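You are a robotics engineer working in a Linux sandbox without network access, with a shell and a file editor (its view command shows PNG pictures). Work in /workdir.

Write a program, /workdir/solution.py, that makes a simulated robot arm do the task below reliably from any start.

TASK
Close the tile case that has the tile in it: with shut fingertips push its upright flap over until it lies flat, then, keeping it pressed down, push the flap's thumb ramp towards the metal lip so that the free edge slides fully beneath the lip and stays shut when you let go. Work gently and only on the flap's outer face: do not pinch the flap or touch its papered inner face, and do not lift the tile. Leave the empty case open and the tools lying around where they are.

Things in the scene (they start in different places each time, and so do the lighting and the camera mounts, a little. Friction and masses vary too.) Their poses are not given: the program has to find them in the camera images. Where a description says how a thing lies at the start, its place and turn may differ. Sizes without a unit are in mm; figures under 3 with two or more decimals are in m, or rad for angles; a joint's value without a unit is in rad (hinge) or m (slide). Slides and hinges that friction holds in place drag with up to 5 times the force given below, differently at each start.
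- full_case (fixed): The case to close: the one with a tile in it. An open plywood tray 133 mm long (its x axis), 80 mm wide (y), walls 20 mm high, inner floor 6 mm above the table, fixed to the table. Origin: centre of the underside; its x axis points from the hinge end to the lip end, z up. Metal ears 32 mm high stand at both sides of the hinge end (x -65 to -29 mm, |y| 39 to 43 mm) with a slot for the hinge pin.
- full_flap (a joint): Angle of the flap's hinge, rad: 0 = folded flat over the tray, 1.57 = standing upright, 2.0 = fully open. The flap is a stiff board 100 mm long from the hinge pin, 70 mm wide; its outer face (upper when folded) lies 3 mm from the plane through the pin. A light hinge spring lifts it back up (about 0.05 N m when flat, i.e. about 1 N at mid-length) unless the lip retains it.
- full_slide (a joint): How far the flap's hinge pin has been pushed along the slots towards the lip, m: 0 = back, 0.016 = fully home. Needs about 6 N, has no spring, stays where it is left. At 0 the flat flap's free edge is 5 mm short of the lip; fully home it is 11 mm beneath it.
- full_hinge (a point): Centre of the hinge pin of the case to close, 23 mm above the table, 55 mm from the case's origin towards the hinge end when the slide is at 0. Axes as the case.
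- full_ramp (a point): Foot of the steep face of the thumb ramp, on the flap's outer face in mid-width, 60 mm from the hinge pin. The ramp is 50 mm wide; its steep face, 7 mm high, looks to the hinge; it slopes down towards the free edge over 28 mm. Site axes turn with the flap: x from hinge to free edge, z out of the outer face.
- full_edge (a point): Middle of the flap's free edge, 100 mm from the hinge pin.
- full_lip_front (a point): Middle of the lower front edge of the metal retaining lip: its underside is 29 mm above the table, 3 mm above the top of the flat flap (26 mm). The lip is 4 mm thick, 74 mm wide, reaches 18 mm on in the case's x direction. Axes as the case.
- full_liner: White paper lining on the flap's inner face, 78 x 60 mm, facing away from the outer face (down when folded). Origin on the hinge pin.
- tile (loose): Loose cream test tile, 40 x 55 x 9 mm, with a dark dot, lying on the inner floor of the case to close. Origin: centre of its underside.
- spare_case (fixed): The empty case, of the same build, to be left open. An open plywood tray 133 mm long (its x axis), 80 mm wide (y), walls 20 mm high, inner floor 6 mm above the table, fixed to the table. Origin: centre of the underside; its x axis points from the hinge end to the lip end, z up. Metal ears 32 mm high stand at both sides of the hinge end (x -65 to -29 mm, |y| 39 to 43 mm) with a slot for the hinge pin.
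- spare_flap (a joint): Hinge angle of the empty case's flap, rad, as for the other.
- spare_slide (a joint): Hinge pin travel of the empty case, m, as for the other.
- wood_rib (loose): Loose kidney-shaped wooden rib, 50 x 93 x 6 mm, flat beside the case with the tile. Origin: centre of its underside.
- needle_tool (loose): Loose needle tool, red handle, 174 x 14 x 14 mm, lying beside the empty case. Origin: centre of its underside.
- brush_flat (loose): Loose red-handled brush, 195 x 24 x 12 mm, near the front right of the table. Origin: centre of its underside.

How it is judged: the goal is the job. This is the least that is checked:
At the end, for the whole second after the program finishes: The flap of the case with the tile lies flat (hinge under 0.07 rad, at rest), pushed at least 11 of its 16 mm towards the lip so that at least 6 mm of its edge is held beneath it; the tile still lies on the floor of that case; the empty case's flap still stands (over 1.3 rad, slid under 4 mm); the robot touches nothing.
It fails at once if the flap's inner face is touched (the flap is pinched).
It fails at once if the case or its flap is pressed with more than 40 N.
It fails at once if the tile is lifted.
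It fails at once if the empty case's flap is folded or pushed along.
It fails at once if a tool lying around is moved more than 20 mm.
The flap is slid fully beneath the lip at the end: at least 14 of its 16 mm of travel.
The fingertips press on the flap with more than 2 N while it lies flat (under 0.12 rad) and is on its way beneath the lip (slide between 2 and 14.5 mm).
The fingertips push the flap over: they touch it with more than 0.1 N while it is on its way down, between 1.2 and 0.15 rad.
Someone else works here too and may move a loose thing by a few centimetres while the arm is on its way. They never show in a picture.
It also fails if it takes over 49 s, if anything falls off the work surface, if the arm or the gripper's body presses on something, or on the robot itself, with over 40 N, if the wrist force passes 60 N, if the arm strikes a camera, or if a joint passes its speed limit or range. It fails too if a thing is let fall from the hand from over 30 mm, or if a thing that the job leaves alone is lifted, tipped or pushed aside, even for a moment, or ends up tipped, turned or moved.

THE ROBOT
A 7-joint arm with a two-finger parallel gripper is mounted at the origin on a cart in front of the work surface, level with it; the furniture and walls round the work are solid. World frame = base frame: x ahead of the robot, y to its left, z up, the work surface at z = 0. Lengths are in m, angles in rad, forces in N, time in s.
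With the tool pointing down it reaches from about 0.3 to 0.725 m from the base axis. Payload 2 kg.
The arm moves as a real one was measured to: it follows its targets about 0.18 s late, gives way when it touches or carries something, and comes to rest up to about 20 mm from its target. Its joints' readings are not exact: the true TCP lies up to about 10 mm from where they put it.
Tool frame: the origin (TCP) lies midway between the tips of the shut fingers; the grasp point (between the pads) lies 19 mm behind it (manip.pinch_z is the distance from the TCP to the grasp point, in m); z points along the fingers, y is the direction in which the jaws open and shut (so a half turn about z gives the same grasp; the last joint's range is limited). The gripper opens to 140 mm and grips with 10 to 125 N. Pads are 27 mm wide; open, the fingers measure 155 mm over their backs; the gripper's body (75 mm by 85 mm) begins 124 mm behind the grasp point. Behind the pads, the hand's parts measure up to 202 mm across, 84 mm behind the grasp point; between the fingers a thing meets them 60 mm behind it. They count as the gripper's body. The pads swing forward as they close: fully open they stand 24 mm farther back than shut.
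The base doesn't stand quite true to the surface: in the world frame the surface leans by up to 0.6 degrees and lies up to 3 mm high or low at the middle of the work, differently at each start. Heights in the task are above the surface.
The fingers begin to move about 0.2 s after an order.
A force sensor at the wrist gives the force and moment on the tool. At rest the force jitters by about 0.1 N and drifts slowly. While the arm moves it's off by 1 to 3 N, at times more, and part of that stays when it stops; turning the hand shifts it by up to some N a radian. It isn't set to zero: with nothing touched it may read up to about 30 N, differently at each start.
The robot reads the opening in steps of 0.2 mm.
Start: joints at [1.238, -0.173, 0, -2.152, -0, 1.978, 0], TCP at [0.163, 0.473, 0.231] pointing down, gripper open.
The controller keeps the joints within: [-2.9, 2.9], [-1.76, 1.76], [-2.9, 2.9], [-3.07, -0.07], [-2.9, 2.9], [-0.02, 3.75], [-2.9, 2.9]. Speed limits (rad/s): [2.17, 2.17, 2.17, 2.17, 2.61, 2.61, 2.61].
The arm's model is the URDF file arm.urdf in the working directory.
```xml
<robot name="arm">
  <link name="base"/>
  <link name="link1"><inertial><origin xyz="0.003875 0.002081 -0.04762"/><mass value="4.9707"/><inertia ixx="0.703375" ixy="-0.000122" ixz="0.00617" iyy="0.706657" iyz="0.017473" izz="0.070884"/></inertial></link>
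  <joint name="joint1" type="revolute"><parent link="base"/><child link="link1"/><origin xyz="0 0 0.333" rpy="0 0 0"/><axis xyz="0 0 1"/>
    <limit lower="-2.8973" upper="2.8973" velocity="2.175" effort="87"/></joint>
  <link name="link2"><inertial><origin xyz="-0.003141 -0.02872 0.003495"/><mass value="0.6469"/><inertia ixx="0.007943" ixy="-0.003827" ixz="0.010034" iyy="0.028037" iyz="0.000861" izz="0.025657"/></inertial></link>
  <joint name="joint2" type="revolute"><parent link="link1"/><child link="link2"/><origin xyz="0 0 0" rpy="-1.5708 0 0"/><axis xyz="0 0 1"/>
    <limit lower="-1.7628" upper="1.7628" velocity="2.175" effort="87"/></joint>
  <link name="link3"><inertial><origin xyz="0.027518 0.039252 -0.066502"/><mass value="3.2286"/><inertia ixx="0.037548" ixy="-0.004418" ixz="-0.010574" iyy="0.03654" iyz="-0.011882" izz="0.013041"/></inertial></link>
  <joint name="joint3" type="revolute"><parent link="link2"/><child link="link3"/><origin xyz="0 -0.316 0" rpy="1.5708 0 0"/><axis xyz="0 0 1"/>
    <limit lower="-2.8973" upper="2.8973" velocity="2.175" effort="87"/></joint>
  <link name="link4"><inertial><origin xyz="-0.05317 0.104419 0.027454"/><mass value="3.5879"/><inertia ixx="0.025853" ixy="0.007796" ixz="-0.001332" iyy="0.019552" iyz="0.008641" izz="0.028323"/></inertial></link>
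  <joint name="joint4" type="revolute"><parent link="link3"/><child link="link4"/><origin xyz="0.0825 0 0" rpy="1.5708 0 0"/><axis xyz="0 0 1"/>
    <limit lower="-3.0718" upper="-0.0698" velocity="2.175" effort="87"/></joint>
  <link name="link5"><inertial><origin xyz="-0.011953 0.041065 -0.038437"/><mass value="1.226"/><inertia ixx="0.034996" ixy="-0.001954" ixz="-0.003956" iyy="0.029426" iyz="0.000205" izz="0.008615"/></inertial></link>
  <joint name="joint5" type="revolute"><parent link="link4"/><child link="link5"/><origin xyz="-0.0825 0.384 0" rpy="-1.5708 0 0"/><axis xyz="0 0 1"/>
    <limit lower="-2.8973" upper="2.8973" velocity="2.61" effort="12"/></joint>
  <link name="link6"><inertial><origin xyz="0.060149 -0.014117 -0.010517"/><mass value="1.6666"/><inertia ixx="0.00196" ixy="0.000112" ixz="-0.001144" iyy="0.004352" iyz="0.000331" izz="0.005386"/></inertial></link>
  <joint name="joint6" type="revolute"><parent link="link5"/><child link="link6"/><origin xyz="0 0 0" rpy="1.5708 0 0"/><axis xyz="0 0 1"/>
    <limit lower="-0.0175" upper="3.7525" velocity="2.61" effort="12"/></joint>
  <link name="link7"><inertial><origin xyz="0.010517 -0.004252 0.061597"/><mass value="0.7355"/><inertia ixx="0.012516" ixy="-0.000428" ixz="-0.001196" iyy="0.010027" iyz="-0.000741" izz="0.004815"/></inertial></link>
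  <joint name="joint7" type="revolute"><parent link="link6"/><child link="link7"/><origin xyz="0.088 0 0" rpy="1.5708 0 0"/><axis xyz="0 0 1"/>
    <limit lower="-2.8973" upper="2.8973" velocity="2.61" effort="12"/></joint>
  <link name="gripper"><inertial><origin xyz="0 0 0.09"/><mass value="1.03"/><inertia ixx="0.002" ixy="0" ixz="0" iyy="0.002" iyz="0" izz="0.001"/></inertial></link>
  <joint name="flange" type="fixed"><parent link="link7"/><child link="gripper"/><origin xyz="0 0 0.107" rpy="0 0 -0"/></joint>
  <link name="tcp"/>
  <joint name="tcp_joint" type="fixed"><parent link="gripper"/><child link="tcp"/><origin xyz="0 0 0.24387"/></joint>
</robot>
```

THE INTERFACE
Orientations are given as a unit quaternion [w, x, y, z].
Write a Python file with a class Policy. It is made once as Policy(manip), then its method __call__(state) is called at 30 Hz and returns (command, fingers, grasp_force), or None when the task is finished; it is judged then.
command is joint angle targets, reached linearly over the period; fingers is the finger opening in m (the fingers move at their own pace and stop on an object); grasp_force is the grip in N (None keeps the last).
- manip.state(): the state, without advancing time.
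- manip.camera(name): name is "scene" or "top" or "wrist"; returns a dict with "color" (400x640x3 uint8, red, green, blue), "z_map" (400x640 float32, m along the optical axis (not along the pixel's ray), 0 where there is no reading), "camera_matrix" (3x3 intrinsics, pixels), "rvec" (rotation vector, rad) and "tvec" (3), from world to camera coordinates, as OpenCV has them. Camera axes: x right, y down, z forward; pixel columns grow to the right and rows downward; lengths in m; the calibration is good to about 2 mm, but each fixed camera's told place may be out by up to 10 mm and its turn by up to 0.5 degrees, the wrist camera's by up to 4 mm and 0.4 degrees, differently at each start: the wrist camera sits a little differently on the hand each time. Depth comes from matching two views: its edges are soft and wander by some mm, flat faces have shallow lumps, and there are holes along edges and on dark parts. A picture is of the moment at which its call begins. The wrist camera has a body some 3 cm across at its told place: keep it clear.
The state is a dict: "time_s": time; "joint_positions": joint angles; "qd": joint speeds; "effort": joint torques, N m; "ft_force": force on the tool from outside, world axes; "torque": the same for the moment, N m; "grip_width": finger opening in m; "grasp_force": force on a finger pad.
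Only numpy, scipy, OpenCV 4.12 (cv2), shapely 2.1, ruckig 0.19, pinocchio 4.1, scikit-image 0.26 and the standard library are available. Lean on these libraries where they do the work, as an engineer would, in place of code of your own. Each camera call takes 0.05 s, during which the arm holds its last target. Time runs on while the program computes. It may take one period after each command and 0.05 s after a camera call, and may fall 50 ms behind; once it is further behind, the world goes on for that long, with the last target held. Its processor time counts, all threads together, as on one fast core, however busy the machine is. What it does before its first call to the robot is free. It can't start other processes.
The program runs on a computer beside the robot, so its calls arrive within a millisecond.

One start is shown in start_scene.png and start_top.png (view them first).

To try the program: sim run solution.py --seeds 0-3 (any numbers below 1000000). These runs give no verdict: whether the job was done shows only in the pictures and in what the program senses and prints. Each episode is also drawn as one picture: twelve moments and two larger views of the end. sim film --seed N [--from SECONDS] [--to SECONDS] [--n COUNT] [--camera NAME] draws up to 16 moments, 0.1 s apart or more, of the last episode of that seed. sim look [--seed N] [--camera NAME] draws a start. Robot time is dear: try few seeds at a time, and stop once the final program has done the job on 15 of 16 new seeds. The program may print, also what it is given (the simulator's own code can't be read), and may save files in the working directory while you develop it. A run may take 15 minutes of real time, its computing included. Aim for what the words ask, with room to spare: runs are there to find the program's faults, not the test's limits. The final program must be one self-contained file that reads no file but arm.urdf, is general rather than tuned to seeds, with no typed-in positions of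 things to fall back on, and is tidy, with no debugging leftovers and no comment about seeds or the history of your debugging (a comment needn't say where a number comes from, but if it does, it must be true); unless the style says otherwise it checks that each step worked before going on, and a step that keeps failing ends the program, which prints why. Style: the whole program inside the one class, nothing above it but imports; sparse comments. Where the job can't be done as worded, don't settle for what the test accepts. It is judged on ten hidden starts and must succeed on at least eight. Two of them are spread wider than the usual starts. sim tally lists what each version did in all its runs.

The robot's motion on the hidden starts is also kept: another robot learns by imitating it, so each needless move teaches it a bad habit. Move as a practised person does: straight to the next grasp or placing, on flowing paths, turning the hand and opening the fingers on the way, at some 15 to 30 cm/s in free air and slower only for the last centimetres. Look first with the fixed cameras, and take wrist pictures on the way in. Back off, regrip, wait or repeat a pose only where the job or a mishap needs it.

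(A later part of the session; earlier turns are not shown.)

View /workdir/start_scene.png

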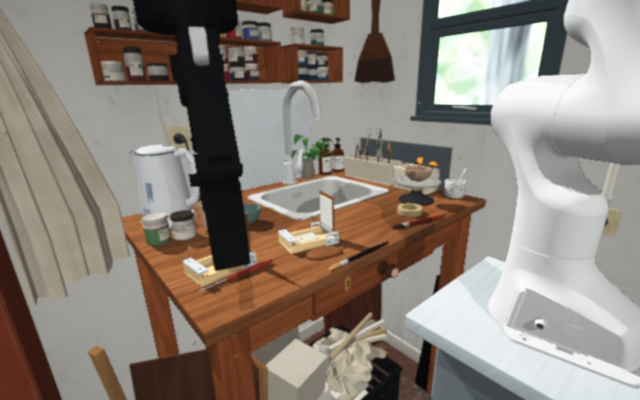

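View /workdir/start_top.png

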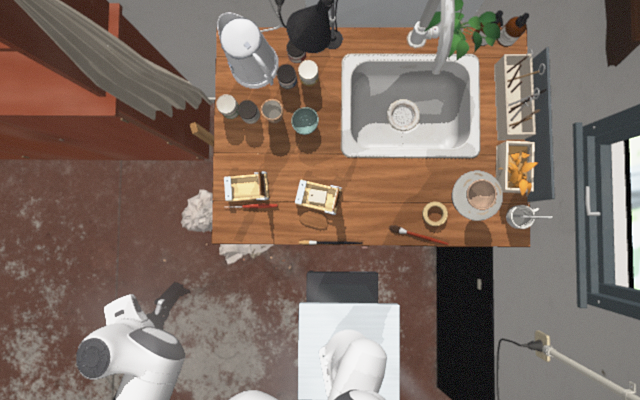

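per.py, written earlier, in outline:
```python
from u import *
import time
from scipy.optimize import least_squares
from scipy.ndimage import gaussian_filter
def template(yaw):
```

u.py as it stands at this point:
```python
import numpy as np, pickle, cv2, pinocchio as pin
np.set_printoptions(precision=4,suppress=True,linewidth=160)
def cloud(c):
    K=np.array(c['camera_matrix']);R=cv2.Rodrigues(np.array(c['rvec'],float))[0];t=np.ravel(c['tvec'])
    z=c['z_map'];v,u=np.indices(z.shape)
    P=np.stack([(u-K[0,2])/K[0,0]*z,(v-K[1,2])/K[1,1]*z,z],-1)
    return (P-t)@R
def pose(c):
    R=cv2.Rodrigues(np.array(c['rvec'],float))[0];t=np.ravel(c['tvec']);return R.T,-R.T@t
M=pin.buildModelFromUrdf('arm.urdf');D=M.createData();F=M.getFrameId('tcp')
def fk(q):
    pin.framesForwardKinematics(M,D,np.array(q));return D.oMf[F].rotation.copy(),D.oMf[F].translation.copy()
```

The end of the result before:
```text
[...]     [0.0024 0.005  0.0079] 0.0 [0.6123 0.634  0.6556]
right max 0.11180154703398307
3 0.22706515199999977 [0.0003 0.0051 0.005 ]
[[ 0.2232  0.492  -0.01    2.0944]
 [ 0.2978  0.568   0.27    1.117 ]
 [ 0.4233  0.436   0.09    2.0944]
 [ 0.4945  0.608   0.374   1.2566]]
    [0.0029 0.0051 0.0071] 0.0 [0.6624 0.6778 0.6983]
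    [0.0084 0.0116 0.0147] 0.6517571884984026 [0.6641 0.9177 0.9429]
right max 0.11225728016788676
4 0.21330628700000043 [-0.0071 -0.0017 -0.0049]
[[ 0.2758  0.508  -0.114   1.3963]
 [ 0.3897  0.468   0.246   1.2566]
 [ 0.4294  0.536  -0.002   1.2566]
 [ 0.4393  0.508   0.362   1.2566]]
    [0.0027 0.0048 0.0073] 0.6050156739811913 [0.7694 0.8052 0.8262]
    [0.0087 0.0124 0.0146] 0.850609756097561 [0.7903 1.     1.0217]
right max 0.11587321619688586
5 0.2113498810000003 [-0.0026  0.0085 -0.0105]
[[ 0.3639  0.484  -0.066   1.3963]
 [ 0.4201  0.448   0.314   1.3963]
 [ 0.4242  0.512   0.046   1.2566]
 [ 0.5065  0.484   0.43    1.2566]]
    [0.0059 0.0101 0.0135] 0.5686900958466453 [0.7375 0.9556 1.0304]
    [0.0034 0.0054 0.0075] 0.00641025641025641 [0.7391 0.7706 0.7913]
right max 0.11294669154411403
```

```bash
cd /workdir; cat > per.py <<'E'
from u import *
import time
from scipy.optimize import least_squares
from scipy.spatial.transform import Rotation as Rot
BOX=np.array([[0,0,3,66.5,40,3],[0,37.5,10,66.5,2.5,10],[64,0,14,2.5,40,14],[-64,0,10,2.5,40,10],[59,0,31,9,37,2],[-47,41,16,18,2,16]])/1000
def level(P):
    Q=P[abs(P[:,2])<.03];Q=Q[::max(1,len(Q)//3000)];A=np.c_[Q[:,:2],np.ones(len(Q))];pl=np.array([0,0,np.median(Q[:,2])])
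    for tol in (.012,.006,.004):
        m=abs(A@pl-Q[:,2])<tol;pl=np.linalg.lstsq(A[m],Q[m,2],rcond=None)[0]
    return pl
def local(P,c):
    return (P-[c[0],c[1],0])@Rot.from_euler('z',c[2]).as_matrix()
def boxd(L,B):
    d=abs(L[:,None]-B[:,:3])-B[:,3:]
    return (np.linalg.norm(np.maximum(d,0),axis=2)+np.minimum(d.max(2),0)).min(1)
def sdf(c,P):
    L=local(P,c);L[:,1]=abs(L[:,1])
    Fl=(L-[-.055,0,.023])@Rot.from_euler('y',-c[3]).as_matrix()
    return np.minimum(np.minimum(boxd(L,BOX),boxd(Fl,np.array([[.05,0,.0005,.05,.035,.0025]]))),L[:,2])
def find(c):
    P=cloud(c);r=np.hypot(P[...,0],P[...,1]);ok=(c['z_map']>0)&(P[...,0]>.25)&(r<.8)
    pl=level(P[ok]);P[...,2]-=P[...,:2]@pl[:2]+pl[2]
    def blobs(m):
        n,lab=cv2.connectedComponents((m&ok).astype('u1'))
        out=[]
        for i in range(1,n):
            p=P[lab==i]
            if len(p)<15: continue
            w,v=np.linalg.eigh(np.cov(p[:,:2].T));out.append((p.mean(0),np.sqrt(12*w),v[:,0],len(p)))
        return out
    flaps=[b for b in blobs(P[...,2]>.075) if b[1][0]<.03 and .045<b[1][1]<.1 and b[0][2]<.13]
    lips=[b for b in blobs(P[...,2]>.024) if b[1][0]<.03 and .055<b[1][1]<.1 and b[0][2]<.04]
    res=[]
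    for f in flaps:
        for l in lips:
            d=(l[0]-f[0])[:2];n=np.linalg.norm(d)
            if .085<n<.16 and abs(d@l[2])/n>.95 and abs(d@f[2])/n>.9:
                c0=np.r_[l[0][:2]-.059*d/n,np.arctan2(d[1],d[0]),np.arctan2(f[0][2]-.023,.114-n)]
                Q=P[ok];L=local(Q,c0);m=(abs(L[:,0]+.01)<.095)&(abs(L[:,1])<.05)&(L[:,2]>.018)
                r=least_squares(sdf,c0,args=(Q[m],),loss='soft_l1',f_scale=.002,x_scale=[1,1,15,15],max_nfev=15)
                L=local(Q,r.x);t=(L[:,0]>-.035)&(L[:,0]<.04)&(abs(L[:,1])<.022)&(L[:,2]<.025)
                print('  ',c0,r.x,np.median(abs(r.fun)),np.percentile(L[t,2],70),f[1],l[1])
                res.append(r.x)
    return res
if __name__=='__main__':
  for k in range(6):
    d=pickle.load(open(f'd/s{k}.pkl','rb'));t=time.process_time()
    find(d['top']);print(k,time.process_time()-t)
E
OMP_NUM_THREADS=1 python3 per.py
```

```text
   [0.5218 0.314  1.1919 1.6459] [0.5204 0.3112 1.2108 1.588 ] 0.0016609275070662878 0.006312153913474035 [0.0131 0.0665] [0.0158 0.0758]
   [0.4797 0.0097 1.6674 1.7589] [0.4819 0.0099 1.6051 1.7589] 0.001264151203666461 0.012993211772619022 [0.0154 0.0615] [0.0189 0.0691]
0 0.42289239600000017
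   [ 0.5067 -0.014   1.3014  1.823 ] [ 0.5058 -0.0158  1.2935  1.8045] 0.0012671091680370248 0.00799476387086399 [0.0151 0.0669] [0.0173 0.0755]
   [0.4982 0.2716 1.2269 1.6996] [0.4988 0.2747 1.2272 1.7386] 0.0021629223730430056 0.015928270550971096 [0.0115 0.051 ] [0.0166 0.0696]
1 0.2733632530000001
   [0.6194 0.2894 1.1073 1.6855] [0.6196 0.2927 1.1453 1.721 ] 0.0016246049860046562 0.0064826895635816395 [0.0081 0.0524] [0.0163 0.0695]
   [ 0.5037 -0.0846  1.9337  1.6443] [ 0.5055 -0.0861  1.877   1.626 ] 0.0013588929375739742 0.013919655769634264 [0.0101 0.0623] [0.0183 0.0763]
2 0.32139761700000014
   [0.5635 0.2665 1.161  1.5506] [0.5634 0.2673 1.2041 1.549 ] 0.001620914471680791 0.014222476436943647 [0.0143 0.064 ] [0.0164 0.0731]
   [ 0.4919 -0.0091  2.0689  1.663 ] [ 0.4896 -0.0075  2.0718  1.6902] 0.0013353725085213169 0.006834051690034072 [0.0159 0.0667] [0.0171 0.0752]
3 0.29012247099999966
   [ 0.5055 -0.1113  1.3228  1.7287] [ 0.5045 -0.1125  1.3804  1.7124] 0.0012334695259365437 0.006762322706615628 [0.0121 0.0619] [0.0185 0.075 ]
   [0.47   0.2535 1.2032 1.8385] [0.4699 0.2526 1.204  1.8297] 0.00123772591850819 0.014200590192701782 [0.0149 0.063 ] [0.0158 0.0748]
4 0.26874548499999973
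   [ 0.4842 -0.0662  1.4092  1.5651] [ 0.4869 -0.0642  1.3902  1.5883] 0.0016475779716454957 0.01280775036821962 [0.0141 0.0671] [0.0169 0.074 ]
   [0.4489 0.3178 1.2976 1.7987] [0.4489 0.3197 1.3529 1.8282] 0.0013564888920146855 0.006966728032375701 [0.0121 0.0621] [0.0157 0.0737]
5 0.27042800300000014
```

```bash
cd /workdir; sed -i 's/res.append(r.x)/res.append((np.percentile(L[t,2],70),r.x))/' per.py; cat > p1.py <<'E'
import sys;sys.path.insert(0,'/workdir')
import os
E
cat u.py per.py | grep -v '^from u' | sed '/^if __name__/,$d' > p1.py; cat >> p1.py <<'E'
from scipy.interpolate import BPoly
def ik(q,R,p):
    q=q.copy()
    for i in range(4):
        Rq,pq=fk(q);J=pin.computeFrameJacobian(M,D,q,F,pin.LOCAL_WORLD_ALIGNED)
        e=np.r_[p-pq,pin.log3(R@Rq.T)];Jp=np.linalg.pinv(J)
        n=np.zeros(7);n[2]=-.2*q[2]
        q+=Jp@e+n-Jp@J@n
    return q
class Policy:
    def __init__(s,m):
        s.m=m;s.g=s.run();s.log=[];s.pics=[]
    def __call__(s,st):
        s.st=st
        q=next(s.g,None)
        if q is None:
            pickle.dump((s.log,s.pics,s.c),open(f'/workdir/d/a{int(s.c[0]*1e4)}.pkl','wb'));return None
        s.log.append((st,q));return q,0.,40
    def run(s):
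        c=s.c=max(find(s.m.camera('top')),key=lambda x:x[0])[1]
        Rc=Rot.from_euler('z',c[2]).as_matrix();W=lambda v:Rc@v+[c[0],c[1],0]
        q=s.st['joint_positions'].copy();R0,p0=fk(q)
        R1=Rc@Rot.from_euler('y',-.35).as_matrix()@np.diag([1,-1,-1])
        b=BPoly(np.array([p0,W([.05,0,.23]),W([-.14,0,.25]),W([-.125,0,.075])])[:,None],[0,1])
        N=100
        for i in range(N+1):
            u=i/N;u=u**3*(10-15*u+6*u*u)
            q=ik(q,pin.exp3(u*pin.log3(R1@R0.T))@R0,b(u))
            if i in(45,55,65,80): s.pics.append((s.m.state(),s.m.camera('wrist')))
            yield q
        for i in range(25): yield q
        s.pics.append((s.m.state(),s.m.camera('wrist')))
        p=b(1.)
        for v in ([0,0,.03],[-.03,0,0],[0,.03,0],[0,-.03,0],[0,0,-.03]):
            for i in range(30):
                p=p+Rc@v/30;q=ik(q,R1,p);yield q
            for i in range(10): yield q
E
sim run p1.py --seeds 0-1; ls d pics
```

```text
seed 0: ran (12.47 s)
  peaks (forces smoothed over 0.04 s; joint_speed as a share of its limit): {'wrist_N': 1.97, 'joint_speed': 0.36}
  printed:
       [0.5635 0.2665 1.161  1.5506] [0.5634 0.2673 1.2041 1.549 ] 0.001620914471680791 0.014222476436943647 [0.0143 0.064 ] [0.0164 0.0731]
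       [ 0.4919 -0.0091  2.0689  1.663 ] [ 0.4896 -0.0075  2.0718  1.6902] 0.0013353725085213169 0.006834051690034072 [0.0159 0.0667] [0.0171 0.0752]
seed 1: ran (12.58 s, 0.12 s of it while the program computed)
  peaks (forces smoothed over 0.04 s; joint_speed as a share of its limit): {'wrist_N': 2.97, 'joint_speed': 0.77}
  printed:
       [0.6194 0.2894 1.1073 1.6855] [0.6196 0.2927 1.1453 1.721 ] 0.0016246049860046562 0.0064826895635816395 [0.0081 0.0524] [0.0163 0.0695]
       [ 0.5037 -0.0846  1.9337  1.6443] [ 0.5055 -0.0861  1.877   1.626 ] 0.0013588929375739742 0.013919655769634264 [0.0101 0.0623] [0.0183 0.0763]
seed 0 drawn, picture: /workdir/pics/film_8_0.png
seed 1 drawn, picture: /workdir/pics/film_8_1.png
2 run
d:
a5055.pkl
a5634.pkl
s0.pkl
s1.pkl
s2.pkl
s3.pkl
s4.pkl
s5.pkl

pics:
film_8_0.png
film_8_1.png
look_1.png
look_2.png
look_3.png
look_4.png
look_5.png
look_6.png
look_7.png
look_8.png
```

```bash
cd /workdir; cat > an.py <<'E'
from per import *
rows=[]
for f in ('a5055','a5634'):
    log,pics,c=pickle.load(open(f'd/{f}.pkl','rb'))
    for st,im in pics:
        P=cloud(im);h=cv2.applyColorMap(np.clip((P[...,2]+.01)/.14*255,0,255).astype('u1'),cv2.COLORMAP_TURBO);h[im['z_map']==0]=0
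        rows.append(np.hstack([im['color'][...,::-1],h]))
    t=np.array([s['time_s'] for s,q in log]);Q=np.array([s['joint_positions'] for s,q in log]);C=np.array([q for s,q in log]);V=np.array([s['qd'] for s,q in log]);E=np.array([s['effort'] for s,q in log]);Ff=np.array([s['ft_force'] for s,q in log])
    G=np.array([pin.computeGeneralizedGravity(M,D,q).copy() for q in Q])
    for i in range(0,len(t),8):
        print(f'{t[i]:.2f}',(fk(C[i])[1]-fk(Q[i])[1])*1000,(C[i]-Q[i]),np.round(E[i]-G[i],2),np.round(Ff[i]-Ff[0],1))
cv2.imwrite('m.png',np.vstack(rows[:5]));cv2.imwrite('m2.png',np.vstack(rows[5:]))
E
sed -i 's/linewidth=160/linewidth=220/' u.py; python3 an.py
```

View /workdir/m.png

View /workdir/pics/film_8_1.png

```text
0.00 [-0. -0. -0.] [ 0.  0. -0.  0. -0.  0.  0.] [-0.25 -0.57 -0.2   0.45  0.05  0.09 -0.01] [0. 0. 0.]
0.43 [ 4.4965 -6.6958  1.1147] [-0.0095 -0.019  -0.0036 -0.0183 -0.0002  0.003  -0.0158] [-0.62 -0.59 -0.6   0.09 -0.02  0.05 -0.06] [-0.   0.4 -0.4]
0.70 [ 23.9099 -41.2429   4.3017] [-0.0655 -0.111  -0.014  -0.1072 -0.001   0.0154 -0.1016] [-2.59 -3.77 -2.39 -0.6  -0.31  0.09 -0.61] [-0.8  1.1 -0.8]
0.97 [ 41.2214 -82.3854   7.3991] [-0.156  -0.2058 -0.0259 -0.1808 -0.0032  0.0195 -0.2176] [-3.14 -4.54 -2.72 -0.33 -0.46  0.19 -0.56] [ 0.   2.  -0.4]
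1.23 [  47.5516 -106.9686    3.7602] [-0.2683 -0.1614 -0.0279 -0.1294  0.0056  0.0056 -0.3494] [-2.67 -2.04 -1.69 -0.45 -0.43 -0.2  -0.57] [ 0.1  1.9 -0.2]
1.50 [  47.7432 -101.1468   -0.213 ] [-0.3265  0.0488  0.0108  0.0372  0.064  -0.0003 -0.4159] [-1.    0.67  0.02  0.11  0.9  -0.12 -0.51] [ 1.2  0.  -0.7]
1.82 [ 49.7694 -62.1235  -5.6434] [-0.212   0.2103  0.0535  0.1872  0.0674 -0.0287 -0.2679] [ 3.07  0.76  3.95  1.45  0.87  0.08 -0.3 ] [ 1.5 -1.7  0.3]
2.13 [ 34.0407 -46.9255 -13.3033] [-0.1269  0.2062  0.0327  0.2084  0.04   -0.0743 -0.173 ] [ 0.19 -0.21  0.72  0.61  0.74 -0.98 -0.34] [ 0.9  1.4 -0.4]
2.40 [ 24.7628 -33.131  -18.7907] [-0.0882  0.1776  0.0276  0.1853  0.0316 -0.0727 -0.1482] [-0.66 -0.88  0.67  1.43  0.75 -0.77 -0.35] [2.2 0.2 0. ]
2.72 [ 12.4782  -9.9568 -20.1301] [-0.0427  0.1116  0.0192  0.1048  0.026  -0.0418 -0.1012] [-0.18 -0.86  1.12  1.31  0.79 -0.83 -0.43] [ 2.4  0.3 -0.9]
2.98 [  7.8126  -0.9532 -19.3108] [-0.0251  0.0773  0.0148  0.0608  0.0245 -0.0189 -0.0754] [-0.21 -1.21  1.16  1.67  0.75 -0.35 -0.4 ] [ 2.1  1.  -1.7]
3.30 [ 8.4415  1.365  -7.9749] [-0.016   0.0347  0.013   0.0281  0.0213  0.0005 -0.0465] [-0.48 -1.35  0.83  1.89  0.77  0.35 -0.5 ] [ 2.4  1.6 -1.9]
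3.57 [10.252  -0.6286 -0.2094] [-0.0145  0.0142  0.0122  0.0182  0.0182  0.0077 -0.0279] [-0.72 -1.62  0.65  2.09  0.87  0.8  -0.47] [ 2.4  1.7 -2.3]
3.83 [10.2331 -1.0411  4.3962] [-0.0141  0.0031  0.0119  0.0138  0.0165  0.0067 -0.0193] [-0.61 -1.39  0.71  1.95  0.8   0.79 -0.45] [ 2.5  2.1 -2.3]
4.10 [ 9.4187 -0.65    3.8229] [-0.0141  0.003   0.0119  0.0119  0.0164  0.0067 -0.0189] [-0.65 -1.02  0.66  1.65  0.82  0.79 -0.46] [ 2.4  2.  -2. ]
4.37 [ 9.3603 -0.6152  3.772 ] [-0.0141  0.003   0.0119  0.0118  0.0164  0.0067 -0.0189] [-0.57 -1.11  0.67  1.74  0.83  0.72 -0.44] [ 2.5  1.9 -1.9]
4.68 [ 9.3609 -0.6137  6.7737] [-0.0142 -0.0007  0.0117  0.0141  0.0159  0.0008 -0.0175] [-0.56 -1.05  0.58  1.75  0.81  0.65 -0.46] [ 2.6  2.1 -1.9]
4.95 [ 7.007   0.6279 12.9146] [-0.0147 -0.0104  0.0117  0.0153  0.0144 -0.0149 -0.0137] [-0.6  -2.2   0.62  1.89  0.8   0.12 -0.33] [ 2.4  1.4 -1.9]
5.22 [ 1.9899  3.2902 16.874 ] [-0.0153 -0.0197  0.0117  0.0111  0.0129 -0.0308 -0.0099] [-0.67 -3.22  0.64  1.79  0.68 -0.44 -0.23] [ 2.7  2.1 -1.6]
5.48 [-1.5639  4.9656 20.0232] [-0.0158 -0.0266  0.0117  0.0085  0.0115 -0.0423 -0.0061] [-0.67 -3.66  0.64  1.96  0.71 -0.76 -0.24] [ 2.5  1.9 -1.7]
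5.75 [-2.1126  4.9141 14.8777] [-0.0152 -0.021   0.0117  0.0037  0.011  -0.0326 -0.0047] [-0.61 -2.9   0.66  1.38  0.69 -0.76 -0.11] [ 2.7  2.1 -1.4]
6.02 [-1.382   2.1547 12.0945] [-0.0178 -0.0101  0.0112  0.0133  0.01   -0.0335 -0.0067] [-0.66 -2.97  0.6   1.49  0.67 -0.73 -0.11] [ 2.3  2.  -1.7]
6.28 [ 1.3733 -3.2196 10.6638] [-0.0224  0.008   0.011   0.0382  0.0069 -0.0417 -0.0116] [-0.86 -1.68  0.35  1.99  0.44 -0.79 -0.3 ] [ 2.3  2.  -1.9]
6.55 [ 3.418  -4.6396  6.316 ] [-0.0211  0.0247  0.0111  0.0532  0.0038 -0.043  -0.0164] [-0.53 -0.25  0.64  1.66  0.27 -0.69 -0.43] [ 2.6  2.3 -1.3]
6.82 [ 3.4095 -5.7637  5.7102] [-0.0211  0.0285  0.0111  0.0583  0.0008 -0.0447 -0.0185] [-0.69 -0.77  0.47  1.79  0.11 -0.7  -0.43] [ 2.6  2.  -1.9]
7.08 [ 1.4596 -1.7911  6.319 ] [-0.0157  0.0159  0.0111  0.0403 -0.0004 -0.0377 -0.0151] [-0.41 -1.06  0.7   1.6   0.08 -0.74 -0.38] [ 2.4  1.4 -1.4]
7.35 [-2.793  -0.3906  6.9277] [-0.0162  0.0009  0.0109  0.0183 -0.001  -0.0309 -0.0175] [-0.42 -1.04  0.68  1.83  0.02 -0.74 -0.47] [ 2.2  1.5 -1.4]
7.62 [-9.3967 -1.3387  6.9197] [-0.0217 -0.0163  0.0109 -0.0085 -0.0029 -0.0221 -0.0236] [-1.11 -1.6   0.18  0.71 -0.13 -0.66 -0.44] [ 2.3  1.9 -1.7]
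7.88 [-13.7155   1.3821   7.0536] [-0.02   -0.033   0.0108 -0.0339 -0.0049 -0.0128 -0.0234] [-0.57 -2.18  0.53 -0.21 -0.2  -0.78 -0.4 ] [ 2.7  1.6 -1.5]
8.15 [-16.0721   2.2554   9.6332] [-0.0196 -0.0489  0.0108 -0.0513 -0.0069 -0.006  -0.0231] [-0.67 -3.78  0.42 -0.01 -0.35 -0.45 -0.44] [ 2.8  1.6 -1.4]
8.42 [-11.6438   3.0584  10.2226] [-0.014  -0.045   0.0108 -0.0432 -0.0077 -0.0036 -0.0169] [-0.29 -3.43  0.67  0.13 -0.43 -0.33 -0.48] [ 2.4  1.7 -1.4]
8.68 [-6.0684  4.0474  8.7491] [-0.0091 -0.0308  0.0121 -0.0248 -0.0074 -0.0059 -0.0106] [-0.28 -3.13  0.6  -0.15 -0.43 -0.36 -0.42] [ 2.4  1.7 -1.5]
8.95 [0.6002 4.3346 8.5556] [-0.0006 -0.0142  0.0089  0.0005 -0.0056 -0.0126 -0.0006] [ 0.48 -2.74  0.77  0.97 -0.26 -0.28 -0.18] [ 2.3  1.7 -1.8]
9.22 [6.0438 2.4594 8.2198] [ 0.0076  0.0025  0.0017  0.026  -0.0036 -0.0197  0.0092] [ 1.07 -2.1   0.8   2.04 -0.03 -0.2  -0.03] [ 2.6  1.7 -1.4]
9.48 [8.8739 2.2645 5.7525] [ 0.0089  0.0193  0.0011  0.0455 -0.0018 -0.0272  0.019 ] [ 0.91 -0.49  0.78  1.81  0.01 -0.43  0.26] [ 2.5  1.8 -1.6]
9.75 [4.4057 1.579  5.0505] [ 0.0034  0.0158  0.0011  0.0379 -0.0011 -0.0301  0.0227] [ 0.44 -0.77  0.46  1.6   0.09 -0.58  0.41] [ 2.5  2.  -1. ]
10.02 [1.8376 1.5382 3.6454] [ 0.0018  0.0104  0.0005  0.0256 -0.0004 -0.0242  0.0212] [ 0.62 -1.1   0.48  1.83  0.21 -0.63  0.44] [ 2.5  1.9 -1.8]
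10.28 [ 2.6317  1.0893 -1.7669] [ 0.0025  0.014   0.0003  0.0173  0.0008 -0.0083  0.0176] [ 0.68 -0.51  0.42  1.32  0.2  -0.17  0.31] [ 2.9  1.6 -1.3]
10.55 [ 5.0893 -0.3655 -2.7623] [0.003  0.0108 0.0003 0.0099 0.002  0.0074 0.0141] [ 0.54 -0.97  0.44  1.33  0.23  0.41  0.2 ] [ 2.6  1.6 -1.8]
10.82 [ 7.2198 -1.5504 -4.0353] [0.0035 0.0085 0.0003 0.0031 0.0032 0.0218 0.0105] [ 0.7  -0.83  0.51  1.07  0.29  0.86  0.18] [ 2.5  2.1 -1.6]
11.08 [ 6.7609 -0.7591  0.1343] [0.0037 0.0001 0.0003 0.0007 0.0037 0.0169 0.0092] [ 0.83 -1.27  0.58  1.08  0.2   0.73  0.2 ] [ 2.3  1.8 -1.3]
0.00 [-0. -0. -0.] [ 0.  0. -0.  0. -0.  0.  0.] [-0.1  -0.86 -0.04  0.35  0.01  0.05 -0.01] [0. 0. 0.]
0.32 [ 5.724  -1.9295  1.155 ] [-0.0087 -0.0044 -0.0031 -0.0026 -0.0006  0.0021 -0.0114] [-0.41 -0.72 -0.47  0.31  0.01  0.03 -0.05] [-0.2 -0.2 -0.2]
0.58 [ 31.6495 -12.3216   2.1522] [-0.0573 -0.0156 -0.0099 -0.0146 -0.0023  0.0142 -0.0736] [-2.18 -1.12 -1.93  0.09 -0.38  0.3  -0.39] [-1.7  0.6 -0.8]
0.85 [ 57.3492 -25.8674   2.5846] [-0.1157 -0.0219 -0.0105 -0.0248  0.0011  0.0372 -0.1347] [-2.44 -1.74 -2.03 -0.28 -0.38  0.66 -0.5 ] [-0.6 -0.1  0. ]
1.12 [ 65.8037 -37.6476   2.5519] [-0.1541 -0.0068 -0.0031 -0.0116  0.0215  0.0459 -0.1731] [-1.71 -1.2  -1.46 -0.17  0.3   0.65 -0.51] [-0.8  1.2  0. ]
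1.38 [ 57.9597 -40.6057   0.4269] [-0.1586  0.0176  0.0054  0.0083  0.052   0.0454 -0.182 ] [-0.97 -0.54 -0.67  0.51  0.8   0.56 -0.53] [1.  1.6 0.7]
1.70 [ 32.3119 -28.0477  -0.4575] [-0.1089  0.013   0.0116  0.001   0.0578  0.0396 -0.1351] [ 1.92 -1.4   1.99  1.47  0.8   0.65 -0.42] [ 1.3 -1.4  0.7]
2.02 [ 13.2247 -25.6095 -10.624 ] [-0.0903 -0.0076  0.0181 -0.0486  0.0619  0.0612 -0.117 ] [ 0.17 -0.65  1.18 -0.97  0.64  0.43 -0.37] [ 0.9 -0.2  2. ]
2.28 [  2.0858 -21.6749 -22.5283] [-0.0811 -0.012   0.0232 -0.0881  0.0826  0.0931 -0.1291] [-0.82 -0.24  0.63 -1.05  0.8   0.64 -0.45] [1.  0.8 2.6]
2.60 [ -1.325   -7.8054 -25.742 ] [-0.0462  0.0082  0.0238 -0.0752  0.0876  0.0976 -0.11  ] [-0.52  0.    0.89 -0.92  0.79  0.63 -0.48] [ 0.2 -0.7  2.6]
2.87 [  0.2877  -1.8183 -24.7407] [-0.0247  0.0288  0.0214 -0.0475  0.0861  0.0866 -0.0957] [-0.32 -0.42  1.02 -0.14  0.72  0.74 -0.39] [ 0.1 -1.   2.9]
3.18 [  2.5552   1.3167 -12.4578] [-0.0135  0.0192  0.0187 -0.0227  0.0641  0.0564 -0.0668] [-0.81 -0.76  0.68 -0.29  0.77  0.71 -0.51] [ 0.1 -0.6  2.8]
3.45 [ 2.938   0.8608 -2.2385] [-0.0116  0.0008  0.0158 -0.014   0.0358  0.0321 -0.0381] [-0.61 -1.37  0.64 -0.03  0.67  0.77 -0.37] [-0.1 -0.3  3.2]
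3.72 [2.7332 0.9481 3.3424] [-0.0113 -0.012   0.015  -0.0135  0.0226  0.0218 -0.0251] [-0.6  -1.03  0.59 -0.03  0.64  0.84 -0.45] [ 0.2 -0.3  2.7]
3.98 [2.6081 0.8359 3.3079] [-0.0114 -0.0121  0.0148 -0.0135  0.0221  0.0214 -0.0249] [-0.57 -0.85  0.6  -0.13  0.79  0.75 -0.51] [ 0.2 -0.4  3. ]
4.25 [2.5983 0.8361 3.3038] [-0.0114 -0.0121  0.0148 -0.0135  0.022   0.0213 -0.0249] [-0.54 -1.08  0.62 -0.19  0.79  0.78 -0.47] [ 0.2 -0.3  3. ]
4.57 [2.6    0.8282 6.3028] [-0.0121 -0.0184  0.0144 -0.0125  0.0162  0.0148 -0.0189] [-0.57 -1.01  0.53 -0.04  0.72  0.78 -0.44] [ 0.2 -0.4  3. ]
4.83 [ 2.5683  0.8296 14.242 ] [-0.015  -0.035   0.0143 -0.0096  0.001  -0.0029 -0.0033] [-0.73 -3.    0.57  1.21  0.18  0.56 -0.27] [ 0.2 -0.4  2.9]
5.10 [ 0.2803  0.4207 17.4363] [-0.0179 -0.0422  0.0144 -0.0059 -0.0133 -0.0209  0.0116] [-0.84 -2.9   0.62  1.25 -0.32 -0.08 -0.11] [-0.2 -0.3  2.7]
5.37 [-3.781  -0.0627 16.6992] [-0.02   -0.0416  0.0141 -0.0016 -0.0263 -0.039   0.0259] [-0.86 -2.59  0.61  1.06 -0.7  -0.78  0.16] [ 0.1 -0.2  3.4]
5.63 [-4.781   0.3163 12.3949] [-0.0185 -0.0316  0.0139  0.0001 -0.0231 -0.0371  0.0311] [-0.71 -2.33  0.57  1.09 -0.75 -0.77  0.35] [-0.2 -0.1  3.2]
5.90 [-6.0697 -2.4808  9.4436] [-0.0215 -0.0291  0.0126 -0.0041 -0.021  -0.0344  0.0254] [-0.77 -2.43  0.61  0.98 -0.75 -0.83  0.48] [ 0.1 -0.2  3.1]
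6.17 [-8.7107 -6.7596  9.7462] [-0.0291 -0.0391  0.012  -0.0149 -0.0184 -0.035   0.0102] [-1.01 -2.76  0.27  0.45 -0.68 -0.76  0.17] [ 0.  -0.2  3.4]
6.43 [-11.5831  -6.8911   8.9428] [-0.0283 -0.0457  0.0119 -0.0254 -0.0147 -0.0305 -0.0051] [-0.75 -2.65  0.46 -0.33 -0.73 -0.86 -0.19] [ 0.  -0.3  3.1]
6.70 [-13.0694  -7.394    8.2885] [-0.0294 -0.0486  0.0119 -0.0305 -0.0118 -0.0288 -0.0192] [-0.86 -2.64  0.52 -0.44 -0.67 -0.86 -0.4 ] [ 0.9 -0.1  3.3]
6.97 [-11.1746  -2.7045   8.3548] [-0.0203 -0.0427  0.0118 -0.0241 -0.0115 -0.026  -0.0124] [-0.43 -2.59  0.72 -0.24 -0.67 -0.78 -0.46] [ 0.1 -0.6  3.2]
7.23 [-12.9108   0.2392   7.9069] [-0.0156 -0.0457  0.0141 -0.029  -0.0104 -0.0226 -0.0077] [-0.55 -2.55  0.68 -0.33 -0.71 -0.77 -0.45] [ 0.4 -0.   3.2]
7.50 [-16.4152   1.6033   8.7001] [-0.0081 -0.0594  0.0114 -0.0438 -0.0082 -0.0164 -0.0025] [-0.32 -2.91  0.6  -0.41 -0.46 -0.69 -0.3 ] [ 0.6 -0.2  3.3]
7.77 [-15.5333   2.7188   8.71  ] [ 0.0006 -0.0601  0.0064 -0.0452 -0.0063 -0.0105  0.0032] [ 0.29 -2.64  0.62 -0.36 -0.37 -0.48 -0.18] [ 0.4 -0.1  3.2]
8.03 [-14.5243   4.2899   8.3264] [ 0.0095 -0.0589  0.0021 -0.0452 -0.0046 -0.0047  0.0094] [ 0.83 -2.58  0.63 -0.35 -0.34 -0.3  -0.14] [ 0.3 -0.5  3.1]
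8.30 [-8.8332  3.0727  8.2397] [ 0.007  -0.0464  0.0015 -0.0315 -0.004  -0.0026  0.0119] [ 0.53 -2.46  0.48 -0.13 -0.16 -0.02  0.07] [ 0.2 -0.3  3.2]
8.57 [-3.1612  1.334   7.4153] [ 0.0035 -0.0292 -0.0005 -0.0141 -0.005  -0.0046  0.0097] [ 0.66 -2.27  0.44 -0.39 -0.16 -0.07 -0.01] [ 0.3 -0.2  3.2]
8.83 [ 4.318  -1.5392  7.3823] [-0.0048 -0.0088 -0.0012  0.0093 -0.0067 -0.0103  0.0035] [-0.31 -1.76 -0.21  1.1  -0.22  0.01 -0.01] [ 0.2 -0.3  3.2]
9.10 [ 9.9092 -4.1894  5.946 ] [-0.0127  0.0114 -0.0012  0.0297 -0.0086 -0.0163 -0.0023] [-1.02 -0.62 -0.74  1.62 -0.38 -0.08 -0.09] [-0.2 -0.3  3. ]
9.37 [ 9.9717 -4.2715  3.1317] [-0.0141  0.0233 -0.0011  0.0384 -0.0106 -0.0225 -0.0076] [-0.83 -0.36 -0.58  1.39 -0.56 -0.33 -0.24] [ 0.4 -0.2  3.1]
9.63 [ 4.4282 -2.5312  3.5207] [-0.01    0.0102 -0.0011  0.0253 -0.0114 -0.0249 -0.0094] [-0.65 -0.84 -0.42  1.16 -0.58 -0.4  -0.38] [ 0.7 -0.5  3.3]
9.90 [ 1.5712 -1.9351  1.7518] [-0.0082  0.0054 -0.0001  0.0142 -0.0064 -0.0179 -0.0147] [-0.74 -0.86 -0.4   1.44 -0.57 -0.46 -0.32] [ 0.2 -0.4  3.3]
10.17 [ 2.8057 -1.8046 -3.4386] [-0.0057  0.0159  0.0003  0.0097  0.0073  0.0007 -0.0276] [-0.69 -0.25 -0.45  0.89 -0.02  0.01 -0.48] [0.3 0.  3.3]
10.43 [ 6.5964 -1.4027 -3.2797] [-0.0029  0.0166  0.0004  0.0059  0.0217  0.0192 -0.0344] [-0.79 -0.69 -0.65  1.09  0.55  0.69 -0.44] [ 0.5 -0.2  3.1]
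10.70 [ 7.3916 -0.196  -3.4783] [ 0.0001  0.0162  0.0004  0.0027  0.0318  0.0272 -0.0383] [-0.42 -0.55 -0.4   0.78  0.77  0.73 -0.46] [ 0.6 -0.3  3.5]
10.97 [6.6859 0.7805 1.1717] [ 0.0013  0.0041  0.0004  0.0017  0.0239  0.0189 -0.0277] [-0.12 -0.94 -0.16  0.9   0.72  0.71 -0.43] [ 0.5 -0.2  2.8]
```

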